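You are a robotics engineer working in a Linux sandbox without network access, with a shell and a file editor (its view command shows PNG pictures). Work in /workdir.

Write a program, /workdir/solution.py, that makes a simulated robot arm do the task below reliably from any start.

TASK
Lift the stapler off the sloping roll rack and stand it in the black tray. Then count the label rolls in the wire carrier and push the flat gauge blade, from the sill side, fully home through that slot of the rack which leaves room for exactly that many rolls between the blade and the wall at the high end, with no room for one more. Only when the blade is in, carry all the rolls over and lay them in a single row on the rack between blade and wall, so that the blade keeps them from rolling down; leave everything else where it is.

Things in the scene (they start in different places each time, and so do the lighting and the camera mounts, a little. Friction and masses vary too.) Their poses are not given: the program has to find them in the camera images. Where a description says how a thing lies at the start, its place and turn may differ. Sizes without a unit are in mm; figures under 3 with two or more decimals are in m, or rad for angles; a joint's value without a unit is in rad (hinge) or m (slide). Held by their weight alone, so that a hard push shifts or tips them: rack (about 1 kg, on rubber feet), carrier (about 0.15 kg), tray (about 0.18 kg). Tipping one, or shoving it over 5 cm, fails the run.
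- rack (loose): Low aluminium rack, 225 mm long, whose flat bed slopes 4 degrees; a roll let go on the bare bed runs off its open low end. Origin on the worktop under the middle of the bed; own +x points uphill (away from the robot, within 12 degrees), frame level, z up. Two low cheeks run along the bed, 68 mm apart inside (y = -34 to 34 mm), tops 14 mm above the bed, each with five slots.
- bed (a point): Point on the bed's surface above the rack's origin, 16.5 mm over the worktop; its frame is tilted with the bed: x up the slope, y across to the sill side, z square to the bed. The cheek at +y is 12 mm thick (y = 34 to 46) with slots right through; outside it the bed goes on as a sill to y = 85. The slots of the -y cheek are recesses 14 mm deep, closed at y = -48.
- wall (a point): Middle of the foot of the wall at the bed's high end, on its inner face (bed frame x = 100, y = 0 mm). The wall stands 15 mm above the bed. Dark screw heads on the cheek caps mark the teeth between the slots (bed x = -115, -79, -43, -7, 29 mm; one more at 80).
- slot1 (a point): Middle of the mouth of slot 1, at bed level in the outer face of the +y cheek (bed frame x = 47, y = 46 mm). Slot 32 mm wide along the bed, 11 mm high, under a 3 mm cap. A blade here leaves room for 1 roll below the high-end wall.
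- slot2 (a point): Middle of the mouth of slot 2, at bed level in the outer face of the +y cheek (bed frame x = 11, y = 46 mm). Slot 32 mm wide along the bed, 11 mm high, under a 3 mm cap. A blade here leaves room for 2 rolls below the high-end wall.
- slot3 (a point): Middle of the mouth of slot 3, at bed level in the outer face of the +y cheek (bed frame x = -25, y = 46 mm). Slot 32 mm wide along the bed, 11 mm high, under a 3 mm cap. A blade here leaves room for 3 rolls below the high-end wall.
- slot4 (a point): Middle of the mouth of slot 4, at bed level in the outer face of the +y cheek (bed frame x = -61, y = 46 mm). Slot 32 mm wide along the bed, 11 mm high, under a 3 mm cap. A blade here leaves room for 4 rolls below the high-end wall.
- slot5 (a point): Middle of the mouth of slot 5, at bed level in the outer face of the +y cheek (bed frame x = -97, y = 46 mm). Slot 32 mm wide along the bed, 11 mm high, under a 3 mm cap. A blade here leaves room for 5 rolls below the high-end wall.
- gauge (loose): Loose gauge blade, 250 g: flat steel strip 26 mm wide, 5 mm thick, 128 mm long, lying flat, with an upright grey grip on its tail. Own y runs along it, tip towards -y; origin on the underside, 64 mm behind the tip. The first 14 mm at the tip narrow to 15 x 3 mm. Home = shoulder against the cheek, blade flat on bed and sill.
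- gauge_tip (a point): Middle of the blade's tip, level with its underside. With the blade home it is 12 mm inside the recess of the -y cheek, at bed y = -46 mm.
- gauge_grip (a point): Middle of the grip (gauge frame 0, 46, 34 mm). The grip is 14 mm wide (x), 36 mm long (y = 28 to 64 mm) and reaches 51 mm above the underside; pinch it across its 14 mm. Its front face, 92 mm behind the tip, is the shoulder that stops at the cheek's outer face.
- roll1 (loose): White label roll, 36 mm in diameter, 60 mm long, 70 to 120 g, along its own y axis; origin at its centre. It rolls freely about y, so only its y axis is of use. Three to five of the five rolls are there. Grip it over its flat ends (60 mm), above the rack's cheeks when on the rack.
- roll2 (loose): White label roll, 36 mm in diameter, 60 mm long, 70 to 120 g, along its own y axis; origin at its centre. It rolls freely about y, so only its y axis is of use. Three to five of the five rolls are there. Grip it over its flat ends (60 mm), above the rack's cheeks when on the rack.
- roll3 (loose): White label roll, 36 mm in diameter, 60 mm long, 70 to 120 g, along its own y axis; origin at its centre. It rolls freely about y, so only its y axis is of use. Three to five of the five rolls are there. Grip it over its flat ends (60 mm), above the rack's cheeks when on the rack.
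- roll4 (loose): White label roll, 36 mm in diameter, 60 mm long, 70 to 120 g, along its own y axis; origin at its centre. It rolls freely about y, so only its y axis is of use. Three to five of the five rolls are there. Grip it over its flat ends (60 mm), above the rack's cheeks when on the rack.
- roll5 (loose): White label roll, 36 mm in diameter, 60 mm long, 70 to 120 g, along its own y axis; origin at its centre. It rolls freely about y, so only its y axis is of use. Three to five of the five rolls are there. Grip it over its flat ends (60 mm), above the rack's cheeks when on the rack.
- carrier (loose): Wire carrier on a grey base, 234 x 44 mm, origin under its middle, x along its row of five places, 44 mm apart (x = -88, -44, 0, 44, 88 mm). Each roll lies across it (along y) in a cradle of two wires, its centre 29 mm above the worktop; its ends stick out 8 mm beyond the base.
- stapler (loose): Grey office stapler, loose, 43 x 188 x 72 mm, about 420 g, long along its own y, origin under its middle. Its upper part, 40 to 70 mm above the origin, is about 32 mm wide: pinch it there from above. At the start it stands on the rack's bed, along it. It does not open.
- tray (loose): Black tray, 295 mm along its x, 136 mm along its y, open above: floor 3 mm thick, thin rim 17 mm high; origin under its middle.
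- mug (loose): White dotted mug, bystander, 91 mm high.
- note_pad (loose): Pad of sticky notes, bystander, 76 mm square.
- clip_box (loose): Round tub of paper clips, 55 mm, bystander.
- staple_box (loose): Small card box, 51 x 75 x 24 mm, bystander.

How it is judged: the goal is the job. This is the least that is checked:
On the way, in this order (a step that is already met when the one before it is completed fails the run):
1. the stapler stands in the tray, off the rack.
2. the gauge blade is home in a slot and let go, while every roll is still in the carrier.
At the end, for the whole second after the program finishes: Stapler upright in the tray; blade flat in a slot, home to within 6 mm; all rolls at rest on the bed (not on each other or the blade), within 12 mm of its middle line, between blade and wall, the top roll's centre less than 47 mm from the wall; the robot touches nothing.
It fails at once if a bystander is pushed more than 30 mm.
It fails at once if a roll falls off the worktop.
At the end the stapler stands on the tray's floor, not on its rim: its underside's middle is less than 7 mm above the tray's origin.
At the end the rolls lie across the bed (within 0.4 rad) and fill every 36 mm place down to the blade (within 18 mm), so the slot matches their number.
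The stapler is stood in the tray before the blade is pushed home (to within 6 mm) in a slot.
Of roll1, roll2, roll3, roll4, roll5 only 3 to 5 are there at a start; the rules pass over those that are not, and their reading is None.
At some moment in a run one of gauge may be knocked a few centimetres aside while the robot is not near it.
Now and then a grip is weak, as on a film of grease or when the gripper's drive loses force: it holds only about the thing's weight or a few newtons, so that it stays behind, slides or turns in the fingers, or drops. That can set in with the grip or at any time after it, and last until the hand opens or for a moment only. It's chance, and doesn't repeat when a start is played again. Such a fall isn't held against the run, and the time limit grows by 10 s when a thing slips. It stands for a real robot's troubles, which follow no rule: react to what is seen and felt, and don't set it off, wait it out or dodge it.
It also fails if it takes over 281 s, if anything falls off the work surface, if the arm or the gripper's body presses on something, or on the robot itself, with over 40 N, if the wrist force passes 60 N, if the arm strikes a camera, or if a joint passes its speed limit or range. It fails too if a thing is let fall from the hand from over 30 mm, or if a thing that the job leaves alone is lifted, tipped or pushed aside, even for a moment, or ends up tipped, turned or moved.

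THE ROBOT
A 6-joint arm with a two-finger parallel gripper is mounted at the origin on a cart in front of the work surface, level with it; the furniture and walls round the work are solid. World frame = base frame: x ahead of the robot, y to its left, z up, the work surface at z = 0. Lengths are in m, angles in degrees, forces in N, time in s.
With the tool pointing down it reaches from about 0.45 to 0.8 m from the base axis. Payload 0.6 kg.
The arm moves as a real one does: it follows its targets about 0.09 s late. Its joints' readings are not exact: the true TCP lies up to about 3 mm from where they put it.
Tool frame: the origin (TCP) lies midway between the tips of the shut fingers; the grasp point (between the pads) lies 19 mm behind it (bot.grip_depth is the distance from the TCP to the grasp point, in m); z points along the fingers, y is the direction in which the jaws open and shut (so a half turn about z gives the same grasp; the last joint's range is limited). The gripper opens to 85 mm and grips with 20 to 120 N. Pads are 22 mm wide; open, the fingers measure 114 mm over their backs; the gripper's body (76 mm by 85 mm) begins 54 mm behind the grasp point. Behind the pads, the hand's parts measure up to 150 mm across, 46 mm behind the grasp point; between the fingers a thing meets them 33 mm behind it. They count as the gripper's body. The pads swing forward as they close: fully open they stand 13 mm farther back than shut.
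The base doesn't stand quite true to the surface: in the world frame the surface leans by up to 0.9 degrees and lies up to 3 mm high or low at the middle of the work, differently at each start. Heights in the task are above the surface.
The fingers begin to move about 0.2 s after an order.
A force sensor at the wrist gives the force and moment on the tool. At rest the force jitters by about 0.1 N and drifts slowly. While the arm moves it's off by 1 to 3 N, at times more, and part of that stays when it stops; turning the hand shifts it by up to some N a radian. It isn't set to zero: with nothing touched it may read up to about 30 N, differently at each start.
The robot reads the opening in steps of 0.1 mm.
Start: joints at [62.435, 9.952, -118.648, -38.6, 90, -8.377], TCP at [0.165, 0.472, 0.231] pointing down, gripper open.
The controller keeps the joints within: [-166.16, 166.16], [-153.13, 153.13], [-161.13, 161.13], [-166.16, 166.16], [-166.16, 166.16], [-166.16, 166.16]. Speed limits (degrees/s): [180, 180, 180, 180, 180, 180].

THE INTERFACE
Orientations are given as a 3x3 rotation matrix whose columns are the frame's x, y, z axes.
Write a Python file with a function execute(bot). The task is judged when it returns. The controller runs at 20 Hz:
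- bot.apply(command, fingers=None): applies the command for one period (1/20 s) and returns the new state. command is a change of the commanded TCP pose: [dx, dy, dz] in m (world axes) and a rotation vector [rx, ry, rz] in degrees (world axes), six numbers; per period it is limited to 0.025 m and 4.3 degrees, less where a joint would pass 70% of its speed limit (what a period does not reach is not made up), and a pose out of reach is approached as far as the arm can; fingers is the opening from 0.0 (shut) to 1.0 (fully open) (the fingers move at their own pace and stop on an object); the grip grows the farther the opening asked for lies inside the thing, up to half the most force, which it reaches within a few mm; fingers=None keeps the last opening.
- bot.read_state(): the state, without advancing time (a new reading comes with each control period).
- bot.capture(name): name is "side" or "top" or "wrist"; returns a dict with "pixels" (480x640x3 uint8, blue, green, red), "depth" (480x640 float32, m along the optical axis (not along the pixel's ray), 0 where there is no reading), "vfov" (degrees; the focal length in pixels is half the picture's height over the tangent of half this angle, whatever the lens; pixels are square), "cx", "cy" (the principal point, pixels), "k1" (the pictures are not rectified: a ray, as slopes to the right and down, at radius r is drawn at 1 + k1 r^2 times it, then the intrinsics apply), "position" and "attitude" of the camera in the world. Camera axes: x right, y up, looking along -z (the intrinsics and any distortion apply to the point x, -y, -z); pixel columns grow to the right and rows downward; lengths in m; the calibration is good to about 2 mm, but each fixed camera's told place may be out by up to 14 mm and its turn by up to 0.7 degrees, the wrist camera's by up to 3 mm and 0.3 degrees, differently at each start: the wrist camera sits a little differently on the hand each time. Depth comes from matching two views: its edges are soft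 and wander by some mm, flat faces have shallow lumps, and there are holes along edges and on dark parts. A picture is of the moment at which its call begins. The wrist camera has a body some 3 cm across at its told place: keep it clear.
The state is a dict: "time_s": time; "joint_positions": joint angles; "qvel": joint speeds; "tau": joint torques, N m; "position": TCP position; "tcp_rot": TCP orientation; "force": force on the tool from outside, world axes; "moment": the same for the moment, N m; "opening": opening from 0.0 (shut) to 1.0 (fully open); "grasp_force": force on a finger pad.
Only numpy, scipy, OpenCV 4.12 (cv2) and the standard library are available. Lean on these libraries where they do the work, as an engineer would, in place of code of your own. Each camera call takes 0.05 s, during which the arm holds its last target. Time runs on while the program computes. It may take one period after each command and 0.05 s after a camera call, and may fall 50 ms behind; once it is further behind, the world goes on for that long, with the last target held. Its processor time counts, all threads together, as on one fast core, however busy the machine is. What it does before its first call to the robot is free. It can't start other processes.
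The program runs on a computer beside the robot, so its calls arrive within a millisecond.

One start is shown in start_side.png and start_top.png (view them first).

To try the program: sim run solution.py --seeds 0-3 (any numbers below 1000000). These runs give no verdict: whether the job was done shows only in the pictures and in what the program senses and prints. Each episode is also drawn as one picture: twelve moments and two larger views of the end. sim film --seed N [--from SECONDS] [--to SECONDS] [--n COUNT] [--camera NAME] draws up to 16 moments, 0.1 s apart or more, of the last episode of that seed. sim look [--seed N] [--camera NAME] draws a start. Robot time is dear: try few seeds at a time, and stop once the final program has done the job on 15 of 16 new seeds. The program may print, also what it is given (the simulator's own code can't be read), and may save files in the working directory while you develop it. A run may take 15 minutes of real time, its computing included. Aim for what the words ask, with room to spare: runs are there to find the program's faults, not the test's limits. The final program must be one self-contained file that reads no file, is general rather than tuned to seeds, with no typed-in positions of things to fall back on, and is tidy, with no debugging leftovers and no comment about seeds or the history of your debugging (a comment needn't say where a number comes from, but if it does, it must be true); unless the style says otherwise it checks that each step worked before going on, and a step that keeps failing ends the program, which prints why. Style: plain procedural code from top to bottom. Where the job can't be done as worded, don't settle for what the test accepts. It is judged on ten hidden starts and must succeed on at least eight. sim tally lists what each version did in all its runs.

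View /workdir/start_side.png

View /workdir/start_top.png

```bash
cd /workdir; ls -la; sim --help; sim run --help; sim look --help; sim film --help; nproc; python3 -c "import matplotlib; print('mpl')"
```

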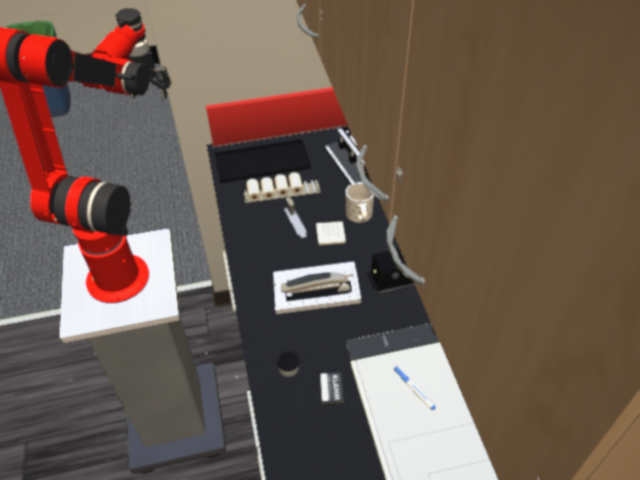

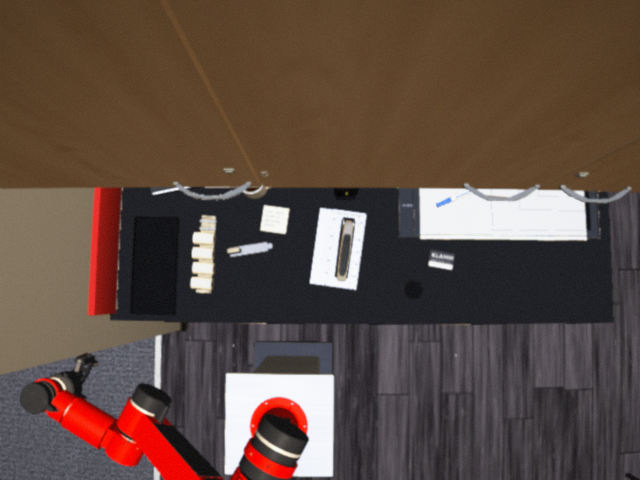

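```text
total 768
drwxr-xr-x  3 agent agent   4096 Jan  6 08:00 .
drwxr-xr-x 23 root  root    4096 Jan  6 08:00 ..
drwxr-xr-x  2 agent agent   4096 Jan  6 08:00 pics
-rw-r--r--  1 agent agent 310967 Jan  1  1970 start_side.png
-rw-r--r--  1 agent agent 460302 Jan  1  1970 start_top.png
usage: sim [-h] {run,look,film,tally} ...

positional arguments:
  {run,look,film,tally}

options:
  -h, --help            show this help message and exit
usage: sim run [-h] [--seeds SEEDS] [--film] program

positional arguments:
  program

options:
  -h, --help     show this help message and exit
  --seeds SEEDS
  --film
usage: sim look [-h] [--seed SEED] [--camera CAMERA]

options:
  -h, --help       show this help message and exit
  --seed SEED
  --camera CAMERA
usage: sim film [-h] [--seed SEED] [--from START] [--to STOP] [--n N]
                [--camera CAMERA]

options:
  -h, --help       show this help message and exit
  --seed SEED
  --from START
  --to STOP
  --n N
  --camera CAMERA
4
Traceback (most recent call last):
  File "<string>", line 1, in <module>
    import matplotlib; print('mpl')
    ^^^^^^^^^^^^^^^^^
ModuleNotFoundError: No module named 'matplotlib'
```

```bash
cd /workdir; cat > dump.py <<'E'
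import numpy as np, pickle, time
def execute(bot):
    s=bot.read_state(); print(s, bot.grip_depth)
    d={n:bot.capture(n) for n in ("side","top","wrist")}
    for n in d: print(n,{k:v for k,v in d[n].items() if k not in("pixels","depth")})
    d['s']=s
    pickle.dump(d,open('d0_%d.pkl'%(time.time()*1000),'wb'))
E
time sim run dump.py --seeds 0-7; ls . pics; sim look --seed 1; sim tally
```

```text
seed 0: ran (1.45 s)
  peaks (forces smoothed over 0.04 s; joint_speed as a share of its limit): {'wrist_N': 0.44, 'joint_speed': 0.0}
  printed:
    {'time_s': 0.0, 'joint_positions': array([  62.43658178,   10.2871084 , -119.169569  ,  -38.30210953,
             90.00074139,   -8.37748934]), 'qvel': array([ 0.14695569, -0.28172279,  0.13359309, -0.30477767, -0.1531498 ,
           -0.00862167]), 'tau': array([-6.34563178e-02, -2.21320359e+01,  1.57733534e+01, -4.78340793e+00,
           -4.36169313e-03,  1.14402585e-02]), 'position': array([0.16226374, 0.46731275, 0.22343411]), 'tcp_rot': array([[ 0.32939171,  0.94414721, -0.00933532],
           [ 0.94398288, -0.32951093, -0.01785666],
           [-0.0199354 , -0.00293055, -0.99979698]]), 'force': array([  4.37237722,   8.5192551 , -14.27712259]), 'moment': array([ 0.21949619, -0.26849271, -0.09196762]), 'grasp_force': 0.0, 'opening': 1.0001170960187353} 0.0187
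    side {'vfov': 41.921235748870984, 'cx': 322.89169653207614, 'cy': 247.07853193819608, 'k1': 0.04496325738133126, 'position': array([ 0.29174257, -1.20038484,  1.33556332]), 'attitude': array([[ 0.96789989,  0.20400132, -0.1468103 ],
           [-0.25005004,  0.72257971, -0.64447927],
           [-0.02539248,  0.66050134,  0.75039537]])}
    top {'vfov': 50.961360113292805, 'cx': 309.69661866567617, 'cy': 239.91946645995725, 'k1': -0.12480947238192408, 'position': array([ 0.40990732, -0.08702137,  1.49474228]), 'attitude': array([[-0.00303464,  0.99355888, -0.11327642],
           [-0.99996946, -0.00383094, -0.00681265],
           [-0.00720272,  0.11325229,  0.99354016]])}
    wrist {'vfov': 63.201898010593425, 'cx': 323.0199637953289, 'cy': 240.69348132575655, 'k1': -0.03666678486125871, 'position': array([0.20436168, 0.52726084, 0.36516493]), 'attitude': array([[ 0.94435422,  0.31446575,  0.09646963],
           [-0.32891603,  0.90551383,  0.26806518],
           [-0.00305726, -0.28487889,  0.95855864]])}
seed 1: ran (1.45 s)
  peaks (forces smoothed over 0.04 s; joint_speed as a share of its limit): {'wrist_N': 0.03, 'joint_speed': 0.0}
  printed:
    {'time_s': 0.0, 'joint_positions': array([  62.44204762,   10.2917772 , -118.65333913,  -38.30815554,
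             90.00188959,   -8.37645446]), 'qvel': array([-0.00854943,  0.03329595, -0.17469461, -0.03020992,  0.25917247,
            0.1786038 ]), 'tau': array([-3.28736314e-01, -2.20594278e+01,  1.74378463e+01, -4.62306519e+00,
            2.01927514e-02,  2.65294020e-02]), 'position': array([0.16396201, 0.47067803, 0.22726832]), 'tcp_rot': array([[ 0.32938336,  0.9441821 , -0.00517239],
           [ 0.94413225, -0.32941988, -0.0098403 ],
           [-0.01099492, -0.00164219, -0.99993821]]), 'force': array([ 1.30058064, -8.03927171, -3.67932637]), 'moment': array([-0.08262092,  0.03550231, -0.09243448]), 'grasp_force': 0.0, 'opening': 1.0001170960187353} 0.0187
    side {'vfov': 41.921235748870984, 'cx': 322.89169653207614, 'cy': 247.07853193819608, 'k1': 0.04496325738133126, 'position': array([ 0.32620179, -1.18391115,  1.36995819]), 'attitude': array([[ 0.97188036,  0.19539941, -0.13140639],
           [-0.23443965,  0.75065004, -0.61770751],
           [-0.02205947,  0.63114467,  0.7753514 ]])}
    top {'vfov': 50.961360113292805, 'cx': 309.69661866567617, 'cy': 239.91946645995725, 'k1': -0.12480947238192408, 'position': array([ 0.41780573, -0.08099598,  1.48284094]), 'attitude': array([[-1.89633525e-02,  9.96648696e-01, -7.95724034e-02],
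           [-9.99820145e-01, -1.89239570e-02,  1.24923619e-03],
           [-2.60775120e-04,  7.95817817e-02,  9.96828306e-01]])}
    wrist {'vfov': 63.201898010593425, 'cx': 323.0199637953289, 'cy': 240.69348132575655, 'k1': -0.03666678486125871, 'position': array([0.20552433, 0.52960409, 0.37006651]), 'attitude': array([[ 0.94439665,  0.31566411,  0.09203877],
           [-0.32880436,  0.9080208 ,  0.25958796],
           [-0.00163052, -0.27541675,  0.96132354]])}
seed 2: ran (1.45 s)
  peaks (forces smoothed over 0.04 s; joint_speed as a share of its limit): {'wrist_N': 0.04, 'joint_speed': 0.0}
  printed:
    {'time_s': 0.0, 'joint_positions': array([  62.43644767,    9.95343708, -119.17405217,  -38.3045615 ,
             90.00020637,   -8.37613424]), 'qvel': array([-0.03585491, -0.12359379,  0.14150296,  0.07561165,  0.17306741,
           -0.17958318]), 'tau': array([-9.58971881e-04, -2.44570303e+01,  1.56332784e+01, -4.67112098e+00,
           -1.08899094e-04, -2.03933888e-02]), 'position': array([0.16243631, 0.46763618, 0.22626041]), 'tcp_rot': array([[ 0.32946196,  0.94414544, -0.00664909],
           [ 0.9440619 , -0.32952247, -0.01273049],
           [-0.01421046, -0.00208294, -0.99989686]]), 'force': array([ -0.32587832,  -3.13119617, -12.23031646]), 'moment': array([ 0.10339097,  0.16936486, -0.04469727]), 'grasp_force': 0.0, 'opening': 1.0001170960187353} 0.0187
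    side {'vfov': 41.921235748870984, 'cx': 322.89169653207614, 'cy': 247.07853193819608, 'k1': 0.04496325738133126, 'position': array([ 0.31291139, -1.19927628,  1.3499838 ]), 'attitude': array([[ 0.97098664,  0.18187825, -0.15525865],
           [-0.23901439,  0.71762566, -0.6541296 ],
           [-0.00755435,  0.67226015,  0.74027645]])}
    top {'vfov': 50.961360113292805, 'cx': 309.69661866567617, 'cy': 239.91946645995725, 'k1': -0.12480947238192408, 'position': array([ 0.38867908, -0.1093656 ,  1.51776797]), 'attitude': array([[-0.03050623,  0.99263249, -0.1172609 ],
           [-0.99936027, -0.03248113, -0.0149675 ],
           [-0.01866599,  0.11672928,  0.99298835]])}
    wrist {'vfov': 63.201898010593425, 'cx': 323.0199637953289, 'cy': 240.69348132575655, 'k1': -0.03666678486125871, 'position': array([0.20421659, 0.52695135, 0.36877139]), 'attitude': array([[ 0.94435515,  0.31534726,  0.09353848],
           [-0.32892091,  0.90715648,  0.26244646],
           [-0.00209227, -0.27860943,  0.96040221]])}
seed 3: ran (1.45 s)
  peaks (forces smoothed over 0.04 s; joint_speed as a share of its limit): {'wrist_N': 0.04, 'joint_speed': 0.0}
  printed:
    {'time_s': 0.0, 'joint_positions': array([  62.42881571,   10.29752311, -118.6535551 ,  -38.30886602,
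             89.9985765 ,   -8.37666234]), 'qvel': array([-0.06795307,  0.1098713 ,  0.08831533,  0.123264  , -0.03747867,
           -0.12105024]), 'tau': array([ 2.98139995e-01, -2.25077116e+01,  1.72401349e+01, -4.57886351e+00,
            2.57344037e-02, -3.99641469e-03]), 'position': array([0.16408026, 0.4706294 , 0.2272198 ]), 'tcp_rot': array([[ 0.32959745,  0.94410743, -0.00516583],
           [ 0.94405638, -0.32963406, -0.00994711],
           [-0.01109397, -0.00159829, -0.99993718]]), 'force': array([ 3.99608895, -0.06259826,  0.28230006]), 'moment': array([-0.00648635, -0.05149699, -0.02205222]), 'grasp_force': 0.0, 'opening': 1.0001170960187353} 0.0187
    side {'vfov': 41.921235748870984, 'cx': 322.89169653207614, 'cy': 247.07853193819608, 'k1': 0.04496325738133126, 'position': array([ 0.27065212, -1.18989729,  1.34951944]), 'attitude': array([[ 0.97383193,  0.14662189, -0.17364733],
           [-0.22432002,  0.74280423, -0.63081091],
           [ 0.03649529,  0.65325638,  0.7562567 ]])}
    top {'vfov': 50.961360113292805, 'cx': 309.69661866567617, 'cy': 239.91946645995725, 'k1': -0.12480947238192408, 'position': array([ 0.38452319, -0.10001186,  1.50729801]), 'attitude': array([[-0.01213202,  0.99348279, -0.11333469],
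           [-0.99992105, -0.01242466, -0.00187606],
           [-0.00327198,  0.11330298,  0.9935551 ]])}
    wrist {'vfov': 63.201898010593425, 'cx': 323.0199637953289, 'cy': 240.69348132575655, 'k1': -0.03666678486125871, 'position': array([0.20565957, 0.52956151, 0.3700146 ]), 'attitude': array([[ 0.94431776,  0.31588824,  0.09207928],
           [-0.32903115,  0.9079154 ,  0.25966926],
           [-0.00157374, -0.27550724,  0.96129771]])}
seed 4: ran (1.45 s)
  peaks (forces smoothed over 0.04 s; joint_speed as a share of its limit): {'wrist_N': 0.03, 'joint_speed': 0.0}
  printed:
    {'time_s': 0.0, 'joint_positions': array([  62.44011494,   10.29189672, -118.65320352,  -38.3074966 ,
             90.00123887,   -8.37669291]), 'qvel': array([ 0.02148975,  0.05272177, -0.05398577, -0.07037184, -0.09531937,
            0.03292892]), 'tau': array([-2.32202615e-01, -2.21126522e+01,  1.74164774e+01, -4.61689441e+00,
           -2.96462837e-02, -1.54305115e-02]), 'position': array([0.16397937, 0.47066964, 0.22726593]), 'tcp_rot': array([[ 0.32941121,  0.94417241, -0.00516785],
           [ 0.94412239, -0.3294477 , -0.00985532],
           [-0.01100766, -0.00163262, -0.99993808]]), 'force': array([-9.89259634, -0.78506883, -3.01669231]), 'moment': array([ 0.01188345,  0.30662153, -0.10313966]), 'grasp_force': 0.0, 'opening': 1.0001170960187353} 0.0187
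    side {'vfov': 41.921235748870984, 'cx': 322.89169653207614, 'cy': 247.07853193819608, 'k1': 0.04496325738133126, 'position': array([ 0.31088999, -1.18287903,  1.37564641]), 'attitude': array([[ 9.74118157e-01,  1.72340196e-01, -1.46262340e-01],
           [-2.26037623e-01,  7.45268815e-01, -6.27280947e-01],
           [ 8.99040008e-04,  6.44106552e-01,  7.64935253e-01]])}
    top {'vfov': 50.961360113292805, 'cx': 309.69661866567617, 'cy': 239.91946645995725, 'k1': -0.12480947238192408, 'position': array([ 0.41592661, -0.08027169,  1.47841107]), 'attitude': array([[-0.03749341,  0.99347189, -0.10773968],
           [-0.99928448, -0.03673744,  0.00899358],
           [ 0.00497679,  0.10799979,  0.99413846]])}
    wrist {'vfov': 63.201898010593425, 'cx': 323.0199637953289, 'cy': 240.69348132575655, 'k1': -0.03666678486125871, 'position': array([0.20554587, 0.52959511, 0.37006557]), 'attitude': array([[ 0.94438474,  0.31569987,  0.09203839],
           [-0.32883864,  0.90800714,  0.25959232],
           [-0.00161826, -0.27542081,  0.9613224 ]])}
seed 5: ran (1.45 s)
  peaks (forces smoothed over 0.04 s; joint_speed as a share of its limit): {'wrist_N': 0.43, 'joint_speed': 0.0}
  printed:
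    {'time_s': 0.0, 'joint_positions': array([  62.43764827,   10.28828032, -119.16869771,  -38.30309929,
             90.00140499,   -8.37718821]), 'qvel': array([ 0.10444123,  0.02423079,  0.27759615, -0.44881079,  0.06863297,
           -0.00386744]), 'tau': array([-8.97353697e-02, -2.23492786e+01,  1.56963206e+01, -4.75478353e+00,
           -3.95963415e-02,  1.33105272e-02]), 'position': array([0.16225685, 0.46732505, 0.22343411]), 'tcp_rot': array([[ 0.32937922,  0.94415152, -0.00933969],
           [ 0.94398753, -0.32949849, -0.01784081],
           [-0.01992184, -0.00294016, -0.99979722]]), 'force': array([  1.9975495 , -10.03783602,  -1.94532459]), 'moment': array([-0.59731212, -0.20296564,  0.42399519]), 'grasp_force': 0.0, 'opening': 1.0001170960187353} 0.0187
    side {'vfov': 41.921235748870984, 'cx': 322.89169653207614, 'cy': 247.07853193819608, 'k1': 0.04496325738133126, 'position': array([ 0.31713356, -1.2125607 ,  1.34035996]), 'attitude': array([[ 0.97611307,  0.17168809, -0.13314082],
           [-0.21660006,  0.72115962, -0.6580374 ],
           [-0.0169614 ,  0.67115721,  0.74112098]])}
    top {'vfov': 50.961360113292805, 'cx': 309.69661866567617, 'cy': 239.91946645995725, 'k1': -0.12480947238192408, 'position': array([ 0.37924724, -0.10549131,  1.50702299]), 'attitude': array([[-0.02560166,  0.99199243, -0.12367528],
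           [-0.99960527, -0.02683513, -0.0083177 ],
           [-0.01156994,  0.12341352,  0.99228788]])}
    wrist {'vfov': 63.201898010593425, 'cx': 323.0199637953289, 'cy': 240.69348132575655, 'k1': -0.03666678486125871, 'position': array([0.20436206, 0.52727242, 0.36516373]), 'attitude': array([[ 0.94435687,  0.31445776,  0.09646976],
           [-0.32890837,  0.90551931,  0.26805606],
           [-0.00306292, -0.2848703 ,  0.95856118]])}
seed 6: ran (1.45 s)
  peaks (forces smoothed over 0.04 s; joint_speed as a share of its limit): {'wrist_N': 0.03, 'joint_speed': 0.0}
  printed:
    {'time_s': 0.0, 'joint_positions': array([  62.44134553,    9.95336243, -118.65347763,  -38.30837715,
             90.00147186,   -8.37620743]), 'qvel': array([-0.1007283 ,  0.16384435,  0.03474124, -0.13864879, -0.07622642,
            0.06143205]), 'tau': array([-3.18046154e-01, -2.42391740e+01,  1.74394766e+01, -4.58664357e+00,
            1.57412707e-02,  1.27889272e-02]), 'position': array([0.16414116, 0.4710046 , 0.23018185]), 'tcp_rot': array([[ 3.29421064e-01,  9.44179985e-01, -2.43281464e-03],
           [ 9.44169071e-01, -3.29429125e-01, -4.60621103e-03],
           [-5.15053226e-03, -7.79605398e-04, -9.99986432e-01]]), 'force': array([-4.49474823, 11.30032859,  1.26748471]), 'moment': array([0.29586848, 0.10077256, 0.0830061 ]), 'grasp_force': 0.0, 'opening': 1.0001170960187353} 0.0187
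    side {'vfov': 41.921235748870984, 'cx': 322.89169653207614, 'cy': 247.07853193819608, 'k1': 0.04496325738133126, 'position': array([ 0.30545195, -1.19110336,  1.37606826]), 'attitude': array([[ 0.97259821,  0.17587325, -0.152057  ],
           [-0.23249011,  0.73281032, -0.63948213],
           [-0.00103886,  0.65731092,  0.75361879]])}
    top {'vfov': 50.961360113292805, 'cx': 309.69661866567617, 'cy': 239.91946645995725, 'k1': -0.12480947238192408, 'position': array([ 0.399354  , -0.10593881,  1.51500404]), 'attitude': array([[ 2.78701740e-02,  9.94536457e-01, -1.00600638e-01],
           [-9.99611550e-01,  2.77238347e-02, -2.85270053e-03],
           [-4.80792286e-05,  1.00641065e-01,  9.94922798e-01]])}
    wrist {'vfov': 63.201898010593425, 'cx': 323.0199637953289, 'cy': 240.69348132575655, 'k1': -0.03666678486125871, 'position': array([0.2053084 , 0.52918273, 0.3734026 ]), 'attitude': array([[ 9.44397507e-01,  3.16416193e-01,  8.94099668e-02],
           [-3.28805038e-01,  9.09447676e-01,  2.54543064e-01],
           [-7.72139244e-04, -2.69788283e-01,  9.62919356e-01]])}
seed 7: ran (1.45 s)
  peaks (forces smoothed over 0.04 s; joint_speed as a share of its limit): {'wrist_N': 0.05, 'joint_speed': 0.0}
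  printed:
    {'time_s': 0.0, 'joint_positions': array([  62.4335946 ,    9.95344269, -119.17316112,  -38.3056053 ,
             90.00019109,   -8.3770642 ]), 'qvel': array([-0.0462707 , -0.00950846,  0.03929859, -0.01266036,  0.2066455 ,
           -0.14921803]), 'tau': array([ 9.17151992e-02, -2.45257414e+01,  1.55722142e+01, -4.60222619e+00,
           -2.09642429e-02, -3.94056084e-02]), 'position': array([0.16246463, 0.4676376 , 0.22627076]), 'tcp_rot': array([[ 0.32949387,  0.94413441, -0.00663391],
           [ 0.94405127, -0.32955409, -0.01270044],
           [-0.01417715, -0.00207804, -0.99989734]]), 'force': array([ 2.36769702, -7.94326274,  0.89331254]), 'moment': array([-0.16341943, -0.05324989,  0.00303676]), 'grasp_force': 0.0, 'opening': 1.0001170960187353} 0.0187
    side {'vfov': 41.921235748870984, 'cx': 322.89169653207614, 'cy': 247.07853193819608, 'k1': 0.04496325738133126, 'position': array([ 0.28145128, -1.22026676,  1.32630025]), 'attitude': array([[ 0.97759334,  0.14338332, -0.15411844],
           [-0.20980316,  0.72330099, -0.65788929],
           [ 0.01714367,  0.67548272,  0.7371765 ]])}
    top {'vfov': 50.961360113292805, 'cx': 309.69661866567617, 'cy': 239.91946645995725, 'k1': -0.12480947238192408, 'position': array([ 0.38771565, -0.0942276 ,  1.47908332]), 'attitude': array([[-0.01116161,  0.99375967, -0.11098258],
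           [-0.99985449, -0.0096598 ,  0.01406042],
           [ 0.01290061,  0.11112337,  0.99372288]])}
    wrist {'vfov': 63.201898010593425, 'cx': 323.0199637953289, 'cy': 240.69348132575655, 'k1': -0.03666678486125871, 'position': array([0.20424165, 0.52694335, 0.36878701]), 'attitude': array([[ 0.9443432 ,  0.31538601,  0.09352856],
           [-0.32895533,  0.90715001,  0.2624257 ],
           [-0.00207904, -0.27858664,  0.96040885]])}
8 run
.:
d0_1799222464043.pkl
d0_1799222464097.pkl
d0_1799222464276.pkl
d0_1799222464290.pkl
d0_1799222472875.pkl
d0_1799222473255.pkl
d0_1799222473324.pkl
d0_1799222473814.pkl
dump.py
pics
start_side.png
start_top.png

pics:
picture: /workdir/pics/look_1.png
version 1, dump.py: 8 runs, on seeds 0-7; peak wrist force 0 N, highest fall 0 mm, largest shift of a thing to be left alone 0 mm
The program as it stands hasn't run.

real	0m21.016s
user	0m0.041s
sys	0m0.013s
```

```bash
cd /workdir; mkdir -p data; mv d0_* data/; cat > lib.py <<'E'
import numpy as np, cv2, pickle, glob
def cloud(c):
    h,w=c['depth'].shape
    f=h/2/np.tan(np.radians(c['vfov'])/2)
    u,v=np.meshgrid(np.arange(w),np.arange(h))
    xd=(u-c['cx'])/f; yd=(v-c['cy'])/f
    x,y=xd.copy(),yd.copy()
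    for _ in range(8):
        s=1+c['k1']*(x*x+y*y); x=xd/s; y=yd/s
    d=c['depth']
    P=np.stack([x*d,-y*d,-d],-1)@c['attitude'].T+c['position']
    P[d==0]=np.nan
    return P
def project(c,P):
    q=(P-c['position'])@c['attitude']
    x=q[...,0]/-q[...,2]; y=q[...,1]/q[...,2]
    s=1+c['k1']*(x*x+y*y); f=240/np.tan(np.radians(c['vfov'])/2)
    return np.stack([c['cx']+f*x*s,c['cy']+f*y*s],-1)
def ortho(c,z=0.02,res=0.002,x0=0.25,x1=0.95,y0=-0.65,y1=0.65):
    X,Y=np.meshgrid(np.arange(x1,x0,-res),np.arange(y1,y0,-res),indexing='ij')
    uv=project(c,np.stack([X,Y,X*0+z],-1)).astype(np.float32)
    return cv2.remap(c['pixels'],uv[...,0],uv[...,1],cv2.INTER_CUBIC),uv
def zcol(Z,lo=-0.01,hi=0.08):
    im=cv2.applyColorMap(np.clip((np.nan_to_num(Z)-lo)/(hi-lo)*255,0,255).astype(np.uint8),cv2.COLORMAP_TURBO); im[np.isnan(Z)]=0; return im
E
cat > v.py <<'E'
from lib import *
fs=sorted(glob.glob('data/d0_*'))
ims=[]
for f in fs:
    d=pickle.load(open(f,'rb'))
    ims.append(ortho(d['top'])[0])
cv2.imwrite('a.png',np.vstack([np.hstack(ims[i:i+2]) for i in range(0,8,2)]))
d=pickle.load(open(fs[0],'rb'))
cv2.imwrite('b.png',np.vstack([np.hstack([d[n]['pixels'],zcol(cloud(d[n])[...,2]) if n!='wrist' else zcol(np.where(d[n]['depth']>0,d[n]['depth'],np.nan),0,0.5)]) for n in ('top','side','wrist')]))
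for n in ('top','side'):
    P=cloud(d[n]).reshape(-1,3); P=P[~np.isnan(P[:,0])]
    for z in np.arange(0.1,1.2,0.05):
        m=(abs(P[:,2]-z)<0.025)&(P[:,0]>0.35)&(abs(P[:,1])<0.5)
        if m.sum()>5: print(n,round(z,2),m.sum(),np.percentile(P[m,0],[0.5,5,50]).round(3))
s=d['s'];c=d['wrist'];print(s['tcp_rot'].T@(c['position']-s['position']), s['tcp_rot'].T@c['attitude'])
E
python3 v.py
```

View /workdir/a.png

View /workdir/b.png

View /workdir/pics/look_1.png

```text
top 0.1 695 [0.434 0.452 0.538]
top 0.15 248 [0.359 0.374 0.628]
top 0.2 24 [0.539 0.634 0.671]
top 0.25 19 [0.634 0.644 0.66 ]
top 0.3 16 [0.641 0.645 0.654]
top 0.35 26 [0.614 0.636 0.644]
top 0.4 22 [0.603 0.611 0.632]
top 0.45 22 [0.6   0.608 0.624]
top 0.5 33 [0.607 0.609 0.614]
top 0.55 53 [0.578 0.583 0.605]
top 0.6 555 [0.564 0.57  0.595]
top 0.65 3091 [0.564 0.58  0.59 ]
top 0.7 3773 [0.585 0.586 0.591]
top 0.75 4487 [0.586 0.587 0.59 ]
top 0.8 5375 [0.585 0.586 0.59 ]
top 0.85 6241 [0.586 0.587 0.591]
top 0.9 7629 [0.586 0.587 0.591]
top 0.95 9019 [0.587 0.587 0.591]
top 1.0 10578 [0.587 0.588 0.591]
top 1.05 13335 [0.588 0.589 0.591]
top 1.1 16230 [0.588 0.589 0.592]
top 1.15 20618 [0.588 0.589 0.592]
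side 0.1 997 [0.441 0.479 0.693]
side 0.15 94 [0.356 0.374 0.596]
side 0.2 22 [0.702 0.707 0.721]
side 0.25 21 [0.679 0.68  0.699]
side 0.3 24 [0.663 0.67  0.679]
side 0.35 24 [0.646 0.649 0.664]
side 0.4 23 [0.617 0.621 0.644]
side 0.45 33 [0.607 0.608 0.617]
side 0.5 25 [0.593 0.594 0.604]
side 0.55 29 [0.574 0.576 0.592]
side 0.6 581 [0.561 0.571 0.576]
side 0.65 2330 [0.557 0.567 0.575]
side 0.7 2223 [0.574 0.575 0.577]
side 0.75 2076 [0.575 0.575 0.578]
side 0.8 1763 [0.576 0.576 0.579]
side 0.85 1537 [0.575 0.576 0.579]
side 0.9 875 [0.576 0.577 0.58 ]
side 0.95 122 [0.577 0.577 0.58 ]
[ 0.06763123  0.01957775 -0.14316551] [[ 6.32295541e-04  9.64051148e-01  2.65715986e-01]
 [ 9.99999794e-01 -6.39893091e-04 -5.79782268e-05]
 [ 1.14135848e-04  2.65715968e-01 -9.64051353e-01]]
```

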